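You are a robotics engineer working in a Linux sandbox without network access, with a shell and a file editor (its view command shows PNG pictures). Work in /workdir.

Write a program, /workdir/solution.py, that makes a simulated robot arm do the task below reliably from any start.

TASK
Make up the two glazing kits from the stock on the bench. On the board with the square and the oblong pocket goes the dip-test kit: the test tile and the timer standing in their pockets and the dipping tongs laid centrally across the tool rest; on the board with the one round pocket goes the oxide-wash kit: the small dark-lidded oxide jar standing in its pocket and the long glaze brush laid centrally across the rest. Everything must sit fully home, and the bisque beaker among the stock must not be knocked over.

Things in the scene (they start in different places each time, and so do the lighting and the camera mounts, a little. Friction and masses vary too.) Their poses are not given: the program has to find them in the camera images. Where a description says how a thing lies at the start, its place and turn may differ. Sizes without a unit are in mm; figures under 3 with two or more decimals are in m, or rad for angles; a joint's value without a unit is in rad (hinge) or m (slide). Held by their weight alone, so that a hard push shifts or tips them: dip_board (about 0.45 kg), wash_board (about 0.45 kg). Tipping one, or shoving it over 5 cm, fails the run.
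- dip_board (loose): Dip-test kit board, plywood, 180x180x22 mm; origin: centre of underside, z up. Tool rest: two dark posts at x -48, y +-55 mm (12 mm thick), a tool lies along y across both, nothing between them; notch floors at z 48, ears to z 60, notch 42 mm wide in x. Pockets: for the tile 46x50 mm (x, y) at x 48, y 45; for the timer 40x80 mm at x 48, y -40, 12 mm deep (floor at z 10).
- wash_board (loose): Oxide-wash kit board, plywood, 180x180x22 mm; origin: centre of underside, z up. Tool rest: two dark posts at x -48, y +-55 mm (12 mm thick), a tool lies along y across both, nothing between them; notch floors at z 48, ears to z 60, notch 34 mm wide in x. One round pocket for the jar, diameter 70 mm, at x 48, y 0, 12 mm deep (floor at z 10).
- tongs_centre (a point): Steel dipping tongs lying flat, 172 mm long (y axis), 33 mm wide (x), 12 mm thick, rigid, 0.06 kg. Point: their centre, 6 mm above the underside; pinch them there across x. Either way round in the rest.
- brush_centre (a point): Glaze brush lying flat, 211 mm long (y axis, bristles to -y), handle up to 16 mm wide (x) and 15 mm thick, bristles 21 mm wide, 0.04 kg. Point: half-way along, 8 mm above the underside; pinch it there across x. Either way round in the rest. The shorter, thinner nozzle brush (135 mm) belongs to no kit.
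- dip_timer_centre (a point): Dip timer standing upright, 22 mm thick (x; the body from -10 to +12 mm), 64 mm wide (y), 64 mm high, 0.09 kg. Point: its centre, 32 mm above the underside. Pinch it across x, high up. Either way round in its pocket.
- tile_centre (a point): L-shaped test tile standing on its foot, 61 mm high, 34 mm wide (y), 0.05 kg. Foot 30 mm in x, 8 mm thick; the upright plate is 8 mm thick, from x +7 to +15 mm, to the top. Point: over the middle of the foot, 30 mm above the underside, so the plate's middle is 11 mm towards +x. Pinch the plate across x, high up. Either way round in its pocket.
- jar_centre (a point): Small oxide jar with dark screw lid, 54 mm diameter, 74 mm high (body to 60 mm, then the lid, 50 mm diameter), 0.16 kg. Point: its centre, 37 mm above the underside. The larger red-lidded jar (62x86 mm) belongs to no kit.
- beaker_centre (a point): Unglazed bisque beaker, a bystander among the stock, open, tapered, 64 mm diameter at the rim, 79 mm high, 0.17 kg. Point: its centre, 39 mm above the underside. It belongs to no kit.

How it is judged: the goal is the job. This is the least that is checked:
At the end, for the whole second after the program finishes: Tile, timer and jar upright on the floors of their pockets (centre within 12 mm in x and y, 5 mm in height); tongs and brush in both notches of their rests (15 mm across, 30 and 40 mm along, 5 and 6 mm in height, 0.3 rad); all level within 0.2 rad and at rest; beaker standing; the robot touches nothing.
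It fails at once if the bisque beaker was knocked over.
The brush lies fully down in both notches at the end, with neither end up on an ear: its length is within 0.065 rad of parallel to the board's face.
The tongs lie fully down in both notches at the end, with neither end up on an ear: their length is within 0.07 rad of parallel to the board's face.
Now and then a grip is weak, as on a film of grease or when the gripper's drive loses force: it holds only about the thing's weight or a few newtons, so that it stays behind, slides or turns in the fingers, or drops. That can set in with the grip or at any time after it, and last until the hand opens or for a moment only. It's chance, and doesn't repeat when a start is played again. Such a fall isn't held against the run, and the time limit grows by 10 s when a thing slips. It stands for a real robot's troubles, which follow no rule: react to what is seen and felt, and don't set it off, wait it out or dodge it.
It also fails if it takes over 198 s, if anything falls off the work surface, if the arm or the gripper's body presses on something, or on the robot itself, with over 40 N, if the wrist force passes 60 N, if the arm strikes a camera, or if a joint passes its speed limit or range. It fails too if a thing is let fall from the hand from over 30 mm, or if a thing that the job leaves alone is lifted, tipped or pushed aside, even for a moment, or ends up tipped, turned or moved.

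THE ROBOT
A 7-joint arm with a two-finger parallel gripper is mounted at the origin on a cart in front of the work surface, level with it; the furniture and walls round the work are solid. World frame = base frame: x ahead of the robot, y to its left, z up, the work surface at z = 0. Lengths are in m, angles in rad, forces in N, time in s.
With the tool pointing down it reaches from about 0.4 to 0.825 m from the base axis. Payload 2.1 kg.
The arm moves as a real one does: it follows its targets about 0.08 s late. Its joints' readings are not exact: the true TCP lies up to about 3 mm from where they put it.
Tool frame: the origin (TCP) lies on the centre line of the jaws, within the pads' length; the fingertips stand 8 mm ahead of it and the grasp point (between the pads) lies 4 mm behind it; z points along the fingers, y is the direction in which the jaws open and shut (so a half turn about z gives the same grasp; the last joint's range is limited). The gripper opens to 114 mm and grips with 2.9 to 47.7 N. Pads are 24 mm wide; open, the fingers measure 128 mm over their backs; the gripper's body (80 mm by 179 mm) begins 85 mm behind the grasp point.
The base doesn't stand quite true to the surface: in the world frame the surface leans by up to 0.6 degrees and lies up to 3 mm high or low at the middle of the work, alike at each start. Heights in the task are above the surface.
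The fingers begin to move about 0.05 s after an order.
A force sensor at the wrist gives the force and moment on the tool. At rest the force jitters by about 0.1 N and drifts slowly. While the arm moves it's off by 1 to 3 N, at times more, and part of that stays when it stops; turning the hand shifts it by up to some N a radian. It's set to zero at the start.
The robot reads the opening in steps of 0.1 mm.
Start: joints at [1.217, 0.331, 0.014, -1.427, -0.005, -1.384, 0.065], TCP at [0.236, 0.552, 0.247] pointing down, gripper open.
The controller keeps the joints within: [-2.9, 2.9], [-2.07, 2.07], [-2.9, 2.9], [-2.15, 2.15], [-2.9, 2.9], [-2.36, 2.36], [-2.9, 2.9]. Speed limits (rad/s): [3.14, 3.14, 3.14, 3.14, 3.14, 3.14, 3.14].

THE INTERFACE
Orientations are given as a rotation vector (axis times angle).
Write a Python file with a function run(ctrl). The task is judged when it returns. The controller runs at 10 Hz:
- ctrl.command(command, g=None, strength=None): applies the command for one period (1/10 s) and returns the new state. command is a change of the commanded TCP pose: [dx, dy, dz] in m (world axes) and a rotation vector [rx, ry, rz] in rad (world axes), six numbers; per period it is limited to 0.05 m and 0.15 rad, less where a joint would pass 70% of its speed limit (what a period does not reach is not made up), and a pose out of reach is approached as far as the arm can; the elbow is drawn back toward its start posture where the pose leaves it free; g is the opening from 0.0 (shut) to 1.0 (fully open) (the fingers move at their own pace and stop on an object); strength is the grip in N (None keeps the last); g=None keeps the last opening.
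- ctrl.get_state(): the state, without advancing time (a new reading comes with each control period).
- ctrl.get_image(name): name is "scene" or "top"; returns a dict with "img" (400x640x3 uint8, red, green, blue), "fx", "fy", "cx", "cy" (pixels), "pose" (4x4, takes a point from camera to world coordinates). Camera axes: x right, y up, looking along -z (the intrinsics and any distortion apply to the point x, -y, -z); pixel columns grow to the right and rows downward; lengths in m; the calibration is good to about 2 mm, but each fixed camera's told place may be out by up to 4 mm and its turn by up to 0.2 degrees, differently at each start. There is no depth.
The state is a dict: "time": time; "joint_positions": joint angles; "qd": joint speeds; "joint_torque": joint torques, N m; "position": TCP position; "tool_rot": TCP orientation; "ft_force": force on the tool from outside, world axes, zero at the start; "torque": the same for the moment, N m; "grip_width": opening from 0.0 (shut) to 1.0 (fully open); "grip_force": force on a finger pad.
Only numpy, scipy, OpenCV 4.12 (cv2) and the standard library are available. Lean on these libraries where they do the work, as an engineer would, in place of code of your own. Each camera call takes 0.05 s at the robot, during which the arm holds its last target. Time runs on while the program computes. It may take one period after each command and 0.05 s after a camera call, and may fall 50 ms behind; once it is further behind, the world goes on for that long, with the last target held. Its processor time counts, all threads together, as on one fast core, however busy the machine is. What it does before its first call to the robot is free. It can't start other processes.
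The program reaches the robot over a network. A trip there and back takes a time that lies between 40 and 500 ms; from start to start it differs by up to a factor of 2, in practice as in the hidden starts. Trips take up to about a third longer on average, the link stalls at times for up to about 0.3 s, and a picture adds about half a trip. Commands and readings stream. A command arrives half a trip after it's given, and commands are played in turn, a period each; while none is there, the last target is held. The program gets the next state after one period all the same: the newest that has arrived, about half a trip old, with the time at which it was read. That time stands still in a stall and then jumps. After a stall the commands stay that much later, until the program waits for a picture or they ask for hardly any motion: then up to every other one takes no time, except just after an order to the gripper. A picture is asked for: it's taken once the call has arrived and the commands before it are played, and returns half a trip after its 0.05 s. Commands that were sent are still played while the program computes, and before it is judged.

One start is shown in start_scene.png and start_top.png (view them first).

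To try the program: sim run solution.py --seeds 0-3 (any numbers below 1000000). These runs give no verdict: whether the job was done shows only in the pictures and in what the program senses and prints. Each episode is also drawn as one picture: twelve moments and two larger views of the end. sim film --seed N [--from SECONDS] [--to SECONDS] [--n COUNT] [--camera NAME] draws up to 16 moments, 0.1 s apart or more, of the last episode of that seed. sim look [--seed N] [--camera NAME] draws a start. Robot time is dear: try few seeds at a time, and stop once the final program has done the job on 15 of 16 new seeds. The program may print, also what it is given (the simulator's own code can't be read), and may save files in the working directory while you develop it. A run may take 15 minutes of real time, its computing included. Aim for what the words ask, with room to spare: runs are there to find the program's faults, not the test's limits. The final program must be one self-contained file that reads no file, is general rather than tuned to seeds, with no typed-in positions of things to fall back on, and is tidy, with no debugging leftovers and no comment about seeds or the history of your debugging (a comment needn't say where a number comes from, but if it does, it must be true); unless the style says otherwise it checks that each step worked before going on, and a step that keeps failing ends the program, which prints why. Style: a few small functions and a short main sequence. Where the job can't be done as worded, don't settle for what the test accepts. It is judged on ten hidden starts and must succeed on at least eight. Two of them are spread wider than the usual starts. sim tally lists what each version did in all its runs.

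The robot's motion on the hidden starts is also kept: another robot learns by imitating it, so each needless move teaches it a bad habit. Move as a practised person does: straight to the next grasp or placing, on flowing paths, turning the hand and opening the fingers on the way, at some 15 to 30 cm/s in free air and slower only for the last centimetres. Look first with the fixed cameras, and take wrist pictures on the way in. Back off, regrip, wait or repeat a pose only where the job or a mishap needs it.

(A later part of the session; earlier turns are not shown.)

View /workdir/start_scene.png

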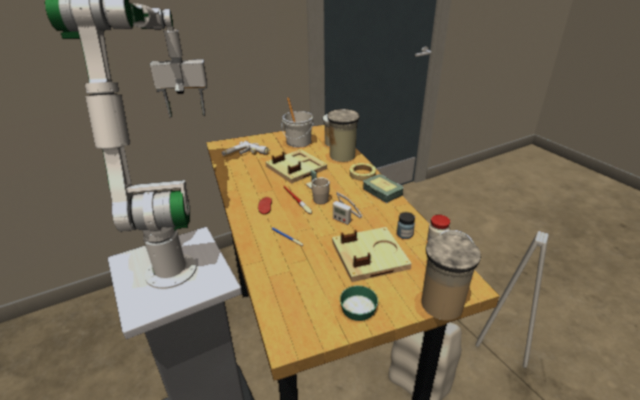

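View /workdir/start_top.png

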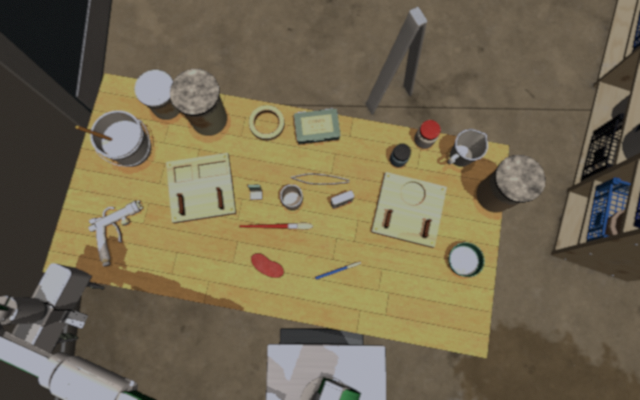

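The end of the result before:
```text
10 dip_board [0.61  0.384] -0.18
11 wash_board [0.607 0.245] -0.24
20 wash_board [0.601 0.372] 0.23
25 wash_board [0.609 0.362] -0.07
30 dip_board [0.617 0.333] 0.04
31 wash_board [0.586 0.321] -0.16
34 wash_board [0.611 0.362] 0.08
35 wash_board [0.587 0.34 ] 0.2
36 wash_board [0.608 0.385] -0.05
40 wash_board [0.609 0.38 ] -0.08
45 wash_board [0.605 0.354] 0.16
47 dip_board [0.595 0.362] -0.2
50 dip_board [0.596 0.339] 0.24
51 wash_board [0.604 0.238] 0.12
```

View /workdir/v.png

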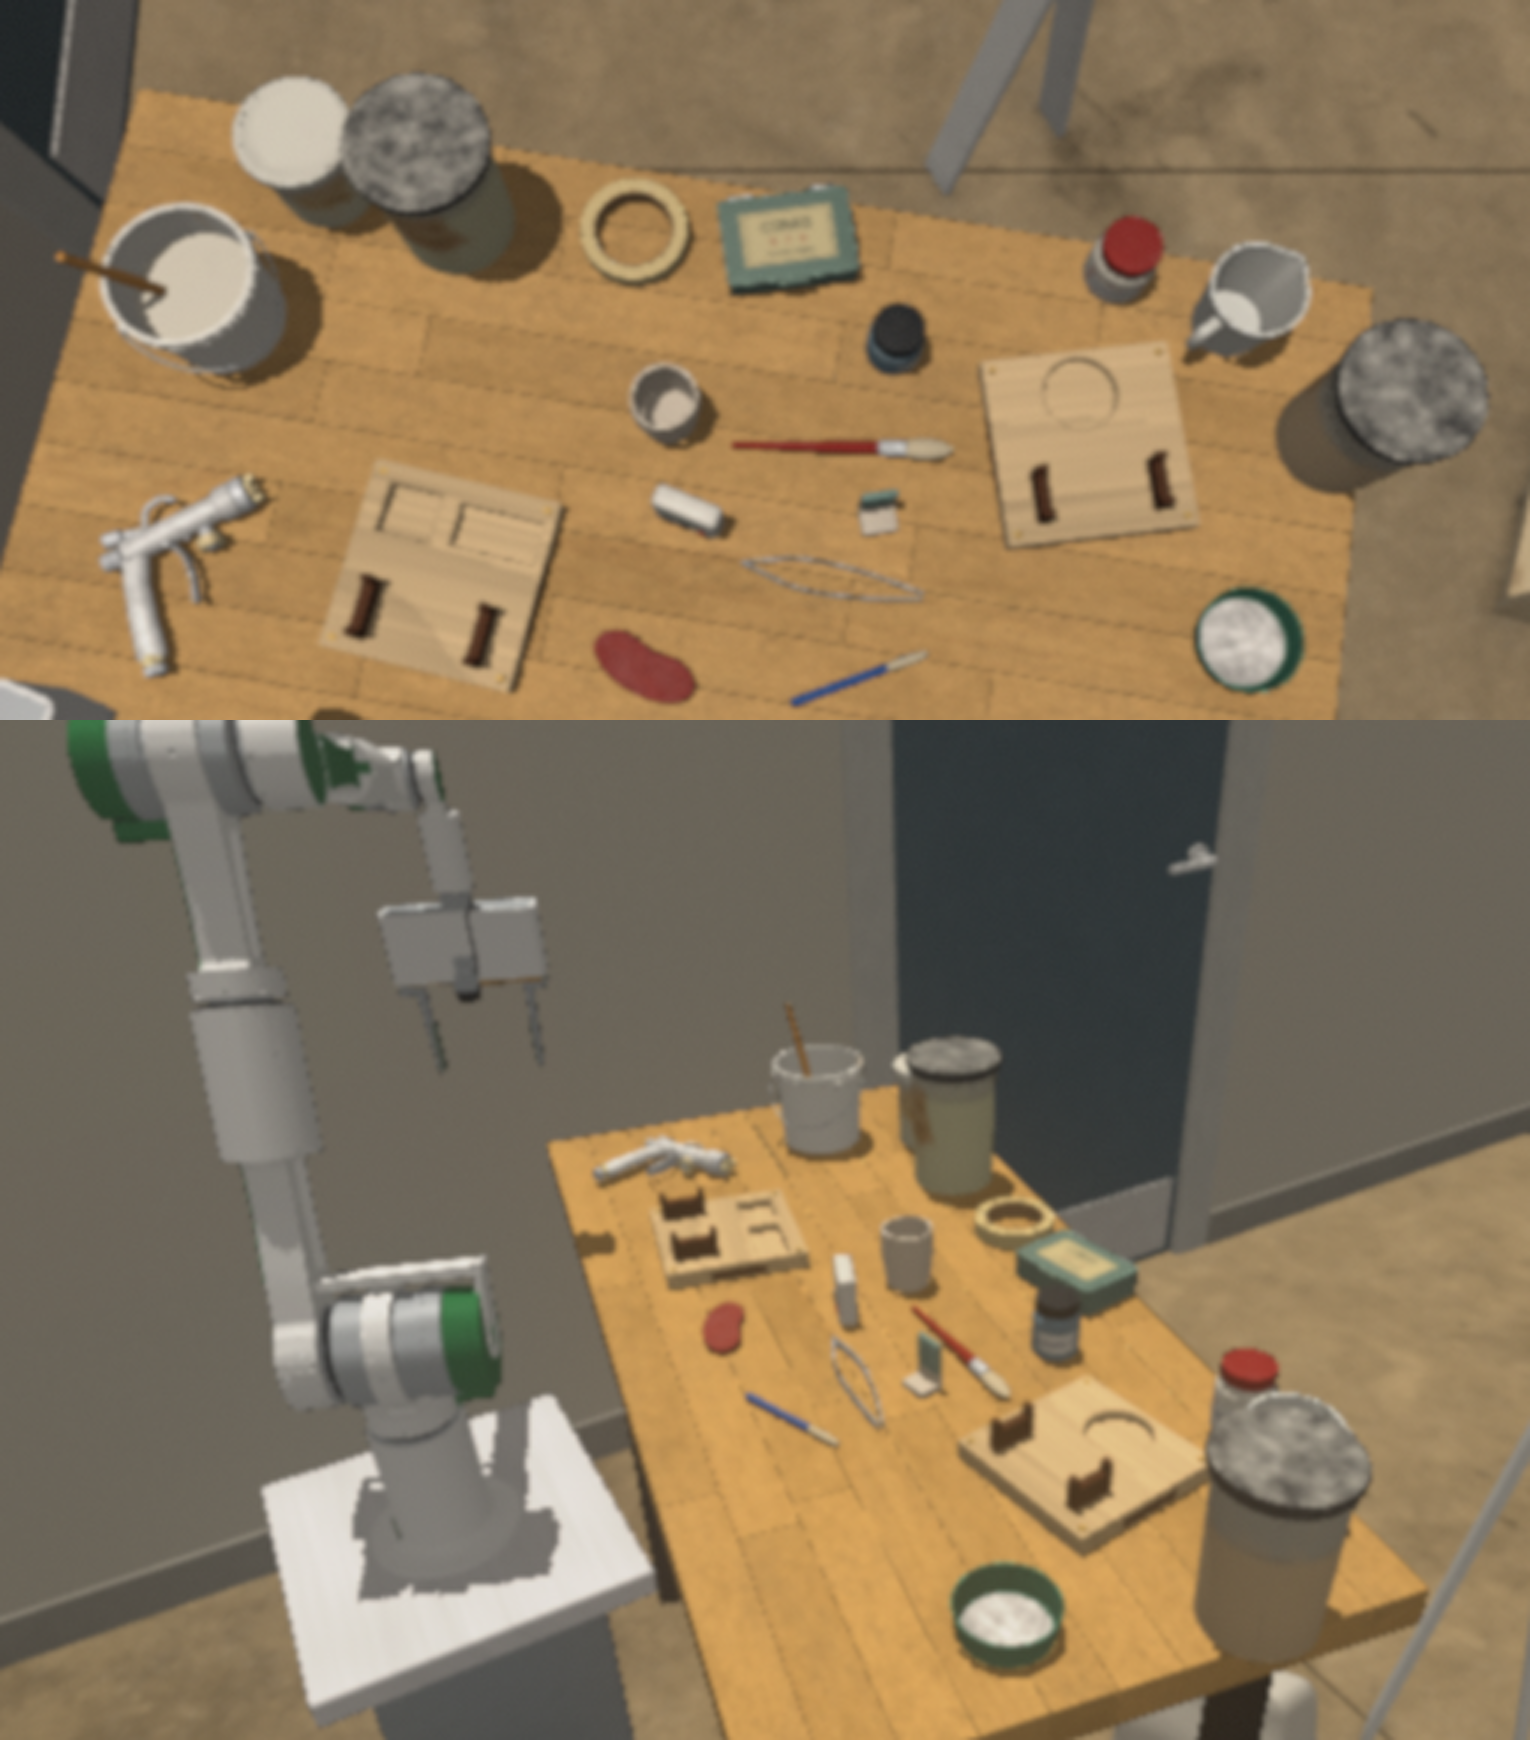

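```bash
cd /workdir; python -c "
import sys,pickle;sys.path.insert(0,'dev')
from vis import *
D=pickle.load(open('dev/set.pkl','rb'));t,s=View(D[0]['top']),View(D[0]['scene'])
T=lambda u,v:np.array([60+u/3-.33,50+v/3-.33]);S=lambda u,v:np.array([30+u/3-.33,(v-720)/3-.33])
for n,a,b,r in[('tub',T(416,143),S(954,1053),73),('tub2',T(1413,390),S(1290,1455),74),('bucket',T(178,275),S(817,1061),76),('box',T(789,234),S(1077,1258),65),('red',T(1133,243),S(1249,1364),29),('tape',T(635,229),S(1013,1215),55),('dish',T(1250,640),S(1007,1600),53)]:
  o=least_squares(lambda p:np.r_[t.project(p)-a,s.project(p)-b],[.6,0,.1]);print(n,o.x.round(3),o.fun.round(1),np.linalg.norm(t.point_at(a+(r,0),o.x[2])-o.x).round(3))
for z in(.08,.1,.12,.14):print('jug',z,t.point_at(T(1259,290),z).round(3),t.point_at(T(1210,290),z).round(3))
print(t.point_at(T(1228,318),0))
"
sed -i 's/(.68,.30),/(.63,.27),/' dev/probe.py; sim run dev/probe.py --seeds 0; python -c "
import pickle,numpy as np,cv2
L,I=pickle.load(open('dev/probe.pkl','rb'));np.set_printoptions(precision=2,suppress=True,linewidth=170)
for i,(p,r,g,s) in enumerate(L[:50]):print(i,s['time'],p*1000,s['position']*1000,g,round(s['grip_width']*114,1),s['ft_force'],s['torque'])
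cv2.imwrite('v.png',np.vstack([np.hstack([I[k][j]['img'] for k in (0,2,4)]) for j in(1,2)])[...,::-1])
"
```

View /workdir/v.png

```text
tub [0.8   0.355 0.195] [ 0.1 -0.2 -0.4  0.1] 0.188
tub2 [ 0.581 -0.486  0.181] [ 0.1 -0.2 -0.2  0.1] 0.185
bucket [0.702 0.577 0.133] [-0.   0.   0.1 -0. ] 0.202
box [0.775 0.033 0.041] [-0.1  0.1  0.2 -0.1] 0.187
red [ 0.747 -0.285  0.084] [-0.2  0.4  0.4 -0.2] 0.081
tape [0.784 0.182 0.03 ] [-0.1  0.2  0.3 -0.1] 0.16
dish [ 0.386 -0.383  0.036] [ 0. -0. -0.  0.] 0.144
jug 0.08 [ 0.704 -0.4    0.08 ] [ 0.704 -0.355  0.08 ]
jug 0.1 [ 0.697 -0.393  0.1  ] [ 0.697 -0.348  0.1  ]
jug 0.12 [ 0.69  -0.386  0.12 ] [ 0.69  -0.342  0.12 ]
jug 0.14 [ 0.683 -0.379  0.14 ] [ 0.683 -0.335  0.14 ]
[ 0.70283338 -0.39654841  0.        ]
seed 0: ran (39.91 s)
  peaks (forces smoothed over 0.04 s; joint_speed as a share of its limit): {'wrist_N': 17.29, 'joint_speed': 0.26}
  printed:
    err [ 2.4 -0.7  3.7] [ 0.0046 -0.     -0.0027] [ 0.46  0.67 -0.   -1.43  0.01 -1.04 -1.12]
    0.63 0.27 [[8.0, 14.34, 0.3], [7.3, 13.57, 0.2], [6.6, 12.87, 0.4], [5.9, 12.69, 2.4], [5.2, 12.65, 4.1], [5.2, 12.59, 7.3], [5.2, 12.56, 9.1], [5.2, 12.55, 10.0]]
    err [ 2.3 -0.6  4.6] [ 0.0053 -0.001  -0.0025] [ 0.49  0.31 -0.06 -2.01  0.03 -0.82 -1.15]
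    0.44 0.17 [[8.0, 14.28, 0.3], [7.3, 13.58, 0.2], [6.6, 12.88, 0.1], [5.9, 12.18, 0.2], [5.2, 12.01, 5.4], [5.2, 11.95, 9.9], [5.2, 11.9, 14.0], [5.2, 11.9, 15.0]]
    err [ 2.3 -0.8  3.6] [ 0.0049  0.0006 -0.0027] [ 0.09  0.7   0.   -1.37  0.   -1.07 -1.48]
    0.7 0.03 [[7.3, 13.58, 0.0], [6.6, 12.87, -0.2], [5.9, 12.18, -0.1], [5.2, 11.98, 2.3], [4.5, 11.92, 5.0], [4.5, 11.88, 7.6], [4.5, 11.86, 9.3], [4.5, 11.84, 10.1]]
    err [ 2.4 -0.5  4.1] [ 0.0051  0.0001 -0.0024] [-0.22  0.77  0.06 -1.25 -0.04 -1.13 -1.73]
    0.72 -0.17 [[5.2, 12.76, -0.5], [4.5, 12.05, -0.7], [3.8, 11.65, 0.9], [3.1, 11.59, 3.2], [2.4, 11.53, 5.8], [2.4, 11.5, 7.5], [2.4, 11.48, 9.2], [2.4, 11.45, 10.8]]
    err [ 2.5 -0.9  4.9] [ 0.0045 -0.0017 -0.0029] [-0.45  0.34 -0.09 -1.97  0.05 -0.83 -2.13]
    0.4 -0.27 [[6.6, 13.06, -0.1], [5.9, 12.35, -0.3], [5.2, 11.65, -0.4], [4.5, 11.15, 3.0], [3.8, 11.1, 7.3], [3.8, 11.04, 11.0], [3.8, 11.0, 14.8], [3.8, 10.98, 16.5]]
seed 0 drawn, picture: /workdir/pics/film_6_0.png
1 run
0 0.0083 [236.25 550.56 241.79] [233.83 552.25 242.03] None 114.0 [-0.05 -0.09  0.02] [-0.01 -0.01  0.01]
1 0.1 [242.92 545.82 241.  ] [233.69 552.32 242.05] None 114.0 [-0.06 -0.07 -0.03] [-0.01  0.01 -0.  ]
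2 0.2083 [253.23 538.49 239.77] [234.02 552.17 242.  ] None 114.0 [-0.78  0.33 -0.14] [0.   0.04 0.02]
3 0.3083 [266.52 529.05 238.2 ] [238.18 549.91 242.61] None 114.0 [-1.17  0.36  0.21] [-0.    0.06  0.  ]
4 0.4083 [282.13 517.96 236.35] [247.62 543.87 242.87] None 114.0 [-1.02  0.09  0.28] [0.   0.03 0.01]
5 0.5083 [299.39 505.7  234.3 ] [259.49 535.61 241.76] None 114.0 [-1.03  0.66 -0.23] [ 0.01  0.04 -0.02]
6 0.6083 [317.65 492.73 232.14] [273.93 525.47 240.15] None 114.0 [-1.28  0.42 -0.05] [ 0.01  0.04 -0.01]
7 0.7083 [336.23 479.52 229.93] [290.43 513.86 238.28] None 114.0 [-1.75 -0.02  0.21] [0.02 0.04 0.  ]
8 0.8083 [354.48 466.55 227.77] [308.29 501.26 236.22] None 114.0 [-1.66 -0.05 -0.37] [-0.02  0.03  0.  ]
9 0.9083 [371.75 454.29 225.72] [326.87 488.12 234.07] None 114.0 [-0.91 -0.27 -1.08] [0.   0.02 0.01]
10 1.0083 [387.35 443.2  223.87] [345.46 474.83 232.58] None 114.0 [-0.25  0.55 -0.62] [0.01 0.03 0.  ]
11 1.1083 [400.64 433.75 222.3 ] [363.57 461.9  232.02] None 114.0 [-0.71  0.53 -0.3 ] [-0.01  0.05 -0.  ]
12 1.2083 [410.96 426.43 221.07] [380.55 449.36 230.3 ] None 114.0 [-0.08  1.05 -0.48] [ 0.    0.04 -0.01]
13 1.3083 [417.63 421.68 220.28] [395.82 436.96 227.74] None 114.0 [-1.95  0.14 -0.58] [-0.03  0.01 -0.01]
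14 1.4083 [420. 420. 220.] [406.92 427.57 225.18] None 114.0 [-1.18  0.82 -0.8 ] [-0.    0.04 -0.01]
15 1.5083 [421.87 418.66 219.11] [415.81 421.04 223.94] 0.1 114.0 [-0.5   0.21 -0.5 ] [-0.03  0.03  0.01]
16 1.6083 [427.2  414.86 216.57] [421.   417.58 223.58] 0.1 114.0 [-0.83  0.42 -0.15] [-0.03  0.02 -0.01]
17 1.7083 [435.56 408.89 212.59] [423.42 416.85 223.61] 0.1 110.2 [-1.01  0.28 -0.3 ] [-0.    0.06  0.01]
18 1.8 [446.5  401.07 207.38] [425.33 416.46 222.61] 0.1 99.3 [-1.28  0.25 -0.3 ] [0.   0.06 0.  ]
19 1.9083 [459.61 391.71 201.14] [431.29 413.27 219.34] 0.1 84.8 [-0.87 -0.08 -0.08] [-0.    0.04  0.01]
20 2.0 [474.44 381.11 194.07] [439.8  407.44 215.18] 0.1 72.5 [-1.47  0.41 -0.2 ] [ 0.02  0.06 -0.  ]
21 2.1083 [490.58 369.59 186.39] [453.36 397.7  209.12] 0.1 57.8 [-1.28  0.55 -0.12] [ 0.03  0.04 -0.01]
22 2.2083 [507.57 357.45 178.3 ] [467.78 387.12 202.56] 0.1 44.2 [-2.64  0.25 -0.05] [0.01 0.06 0.  ]
23 2.3083 [525. 345. 170.] [483.41 375.75 195.23] 0.1 30.6 [-1.22  0.97  0.78] [0.02 0.04 0.01]
24 2.4083 [542.43 332.55 161.7 ] [499.96 363.81 187.36] 0.1 17.2 [-0.71  0.24 -0.43] [0.01 0.05 0.01]
25 2.5083 [559.42 320.41 153.61] [517.21 351.42 179.17] 0.1 12.1 [-1.86 -0.53 -0.88] [0.01 0.04 0.02]
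26 2.6083 [575.56 308.89 145.93] [534.69 338.84 170.83] 0.1 11.5 [-1.27 -0.17 -0.52] [ 0.    0.04 -0.01]
27 2.7083 [590.39 298.29 138.86] [552.03 326.28 162.6 ] 0.1 11.4 [-1.29  0.8  -1.08] [ 0.02  0.02 -0.  ]
28 2.8083 [603.5  288.93 132.62] [569.12 313.49 154.71] 0.1 11.4 [-0.92 -0.   -0.64] [-0.01  0.05  0.02]
29 2.9083 [614.44 281.11 127.41] [585.29 301.16 147.33] 0.1 11.4 [-0.57 -0.41 -0.47] [0.   0.03 0.  ]
30 3.0083 [622.8  275.14 123.43] [599.91 289.78 140.62] 0.1 11.4 [-1.85 -1.69 -0.16] [-0.05  0.01 -0.  ]
31 3.1083 [628.13 271.34 120.89] [611.38 282.61 134.77] 0.1 11.4 [-0.5   0.73 -0.44] [-0.01  0.03  0.01]
32 3.2083 [630. 270. 120.] [620.82 276.48 130.06] 0.1 11.4 [-1.39 -0.5  -0.29] [-0.02  0.04 -0.01]
33 3.3083 [630.   270.   114.57] [627.66 271.95 126.7 ] None 11.4 [-0.82 -0.51 -0.55] [-0.02  0.06  0.01]
34 3.4083 [630.   270.   100.57] [631.41 269.5  124.87] None 11.4 [-1.62 -0.21 -0.2 ] [-0.03  0.06  0.  ]
35 3.5083 [630.   270.    81.43] [633.12 269.63 123.19] None 11.4 [-1.2   0.38 -0.37] [-0.01  0.06 -0.01]
36 3.6083 [630.   270.    60.57] [634.81 271.24 116.13] None 11.4 [-1.18  0.3  -0.76] [-0.02  0.05 -0.01]
37 3.7083 [630.   270.    41.43] [633.4  271.98  99.13] None 11.4 [-1.15 -0.65  0.14] [-0.    0.05 -0.01]
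38 3.8083 [630.   270.    27.43] [631.67 272.52  78.75] None 11.4 [-0.75 -0.09 -0.42] [ 0.03  0.05 -0.  ]
39 3.9083 [630. 270.  22.] [631.48 272.06  58.24] None 11.4 [-0.54  0.23 -0.67] [0.02 0.05 0.02]
40 4.0 [630. 270.  22.] [631.36 272.01  42.  ] None 11.4 [-1.92  0.73 -0.52] [ 0.01  0.05 -0.01]
41 4.1083 [630. 270.  22.] [631.7  271.5   29.68] None 11.4 [-0.85 -0.02 -0.38] [0.01 0.05 0.  ]
42 4.2083 [630. 270.  22.] [632.09 270.6   26.55] None 11.4 [-0.96  0.26 -0.4 ] [0.02 0.05 0.  ]
43 4.3083 [630. 270.  22.] [632.59 269.96  26.39] None 11.4 [-0.83  0.22 -0.54] [0.01 0.04 0.  ]
44 4.4083 [630. 270.  22.] [632.53 269.52  26.04] None 11.4 [-1.25  0.34 -0.44] [0.01 0.05 0.01]
45 4.5083 [630. 270.  22.] [632.43 269.26  25.71] None 11.4 [-1.02  0.09 -0.38] [ 0.01  0.05 -0.  ]
46 4.6083 [630.  270.   21.3] [632.32 269.13  25.41] None 11.4 [-1.14  0.2  -0.22] [-0.01  0.03 -0.01]
47 4.7083 [630.  270.   20.6] [632.21 269.07  25.17] None 11.4 [-1.21  0.09 -0.14] [ 0.    0.06 -0.  ]
48 4.8083 [630.  270.   19.9] [632.2  269.08  24.86] None 11.4 [-1.27  0.02 -0.26] [-0.01  0.05  0.01]
49 4.9083 [630.  270.   19.2] [632.23 269.12  24.48] None 11.4 [-1.03  0.1  -0.28] [ 0.01  0.04 -0.  ]
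```

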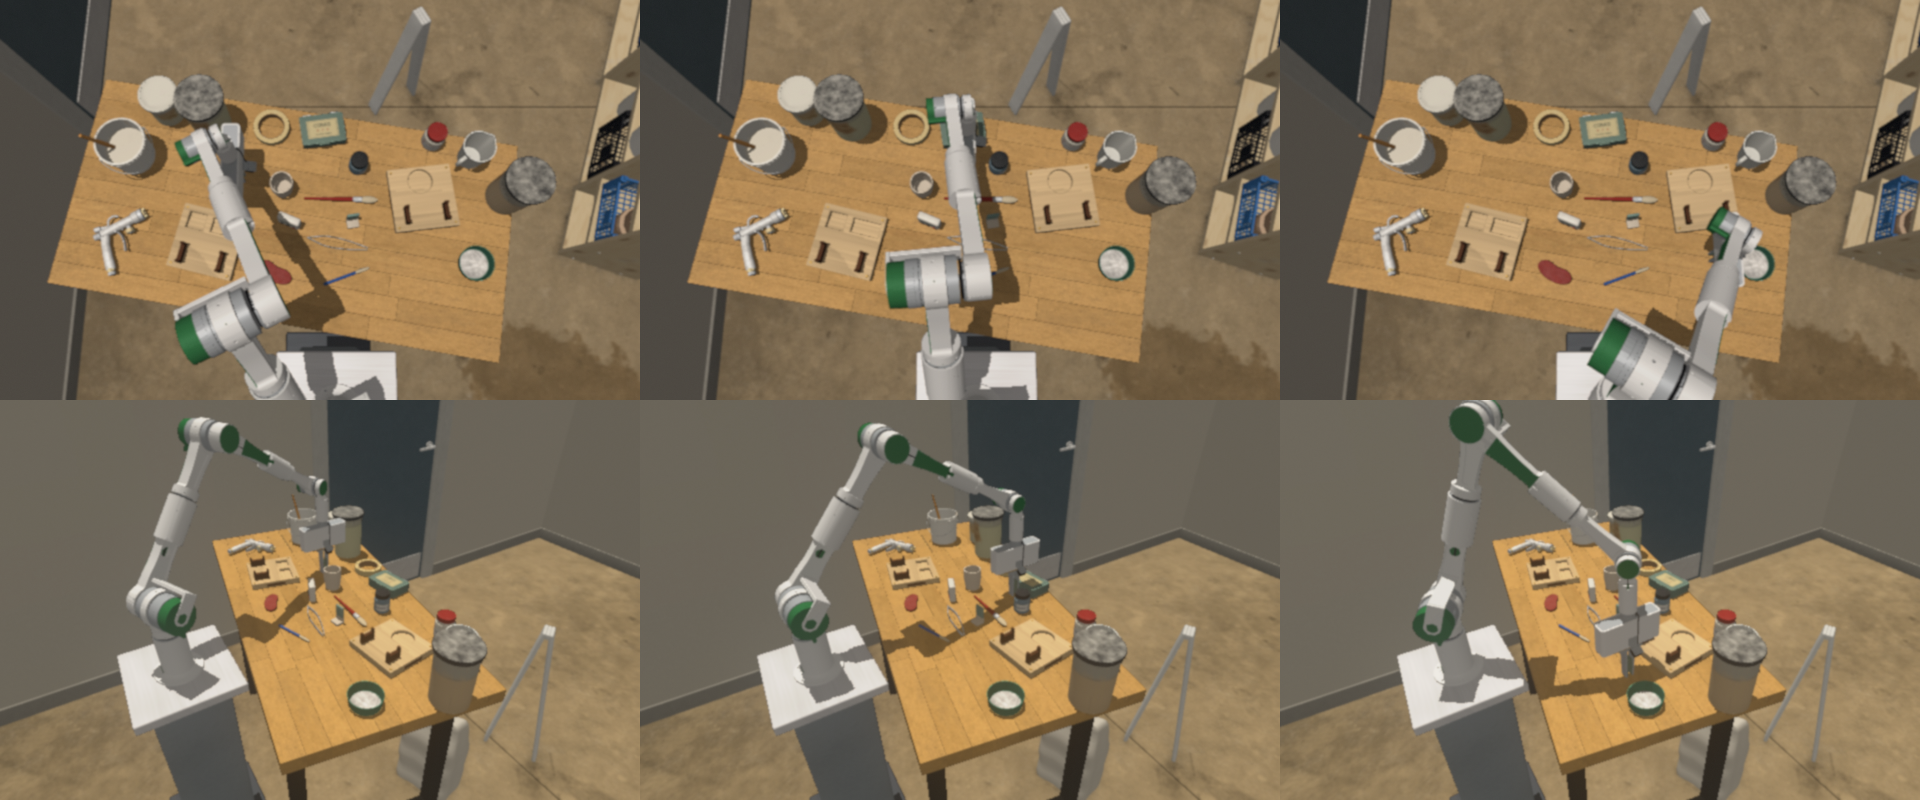

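```bash
cd /workdir; cat > dev/fk.py <<'E'
import sys,pickle;sys.path.insert(0,'dev')
from vis import *
np.set_printoptions(precision=4,suppress=True,linewidth=170)
L,I=pickle.load(open('dev/probe.pkl','rb'));Q=np.array([l[3]['joint_positions'] for l in L]);P=np.array([l[3]['position'] for l in L]);Rm=Rotation.from_rotvec([l[3]['tool_rot'] for l in L])
import itertools
for sg in itertools.product((1,-1),repeat=3):
  S=np.array([1,1,sg[0],-1,sg[1],-1,sg[2]]);r=Rotation.identity(len(Q));A=[];
  for i,a in enumerate('zyzyzyz'):
    r=r*Rotation.from_euler(a,(Q[:,i]*S[i])[:,None])
    if i%2==0:A.append(r.apply([0,0,1]).ravel())
  e=r.inv()*Rm;A=np.array(A).T;x=np.linalg.lstsq(A,P.ravel())[0];print(sg,(e*e[0].inv()).magnitude().max().round(4),e[0].as_rotvec(),x,abs(A@x-P.ravel()).max())
X=np.array([(.63,.27,1),(.44,.17,1),(.7,.03,1),(.72,-.17,1),(.4,-.27,1)]);z=np.array([4.75,4.1,4.05,3.68,3.2]);c=np.linalg.lstsq(X,z)[0];print(c,X@c-z)
D=pickle.load(open('dev/set.pkl','rb'));ims=[]
for st,sh in[(L[0][3],D[0]['top']),(L[0][3],D[0]['scene']),(I[0][0],I[0][1]),(I[4][0],I[4][2])]:
  v=View(sh);T=frame(st['position'],st['tool_rot']);c=v.project(apply(T,np.array([0,0,-.1]))).astype(int)-55
  im=cv2.warpAffine(sh['img'],np.array([[8.,0,-8*c[0]],[0,8,-8*c[1]]]),(880,880),flags=2)
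  for b in(box(-40,40,-90,90,-170,-89,0),box(-70,-40,-14,14,-130,-89,0)):
    for f,_ in b:cv2.polylines(im,[((v.project(apply(T,f*MM))-c)*8).astype('i4')],True,(255,0,0))
  ims.append(im)
cv2.imwrite('v.png',np.vstack([np.hstack(ims[:2]),np.hstack(ims[2:])])[...,::-1])
E
python dev/fk.py
```

View /workdir/v.png

```text
(1, 1, 1) 0.0 [ 0.     -0.     -3.1416] [-5.0885  0.4873  0.4501 -4.9585] 0.07682786806569575
(1, 1, -1) 3.1365 [ 0.     -0.     -3.0081] [-5.0885  0.4873  0.4501 -4.9585] 0.07682786806569575
(1, -1, 1) 0.1 [-0.0009 -0.014   3.1398] [-0.1236  0.4888  0.4432  0.0109] 0.03602147472663078
(1, -1, -1) 3.1338 [ 0.      0.0134 -3.0098] [-0.1236  0.4888  0.4432  0.0109] 0.03602147472663078
(-1, 1, 1) 0.2267 [0.0009 0.0174 3.1088] [-1.0163  0.501   0.4341 -0.8681] 0.06906868364770838
(-1, 1, -1) 3.1409 [ 0.0002 -0.0171 -3.0408] [-1.0163  0.501   0.4341 -0.8681] 0.06906868364770838
(-1, -1, 1) 0.2646 [0.0002 0.0036 3.1071] [6.0254 0.5314 0.4081 6.2132] 0.09725517720902033
(-1, -1, -1) 3.1292 [ 0.     -0.0035 -3.0426] [6.0254 0.5314 0.4081 6.2132] 0.0972551772090211
[0.9724 2.3251 3.38  ] [-0.1296  0.1031  0.0804  0.0049 -0.0588]
```

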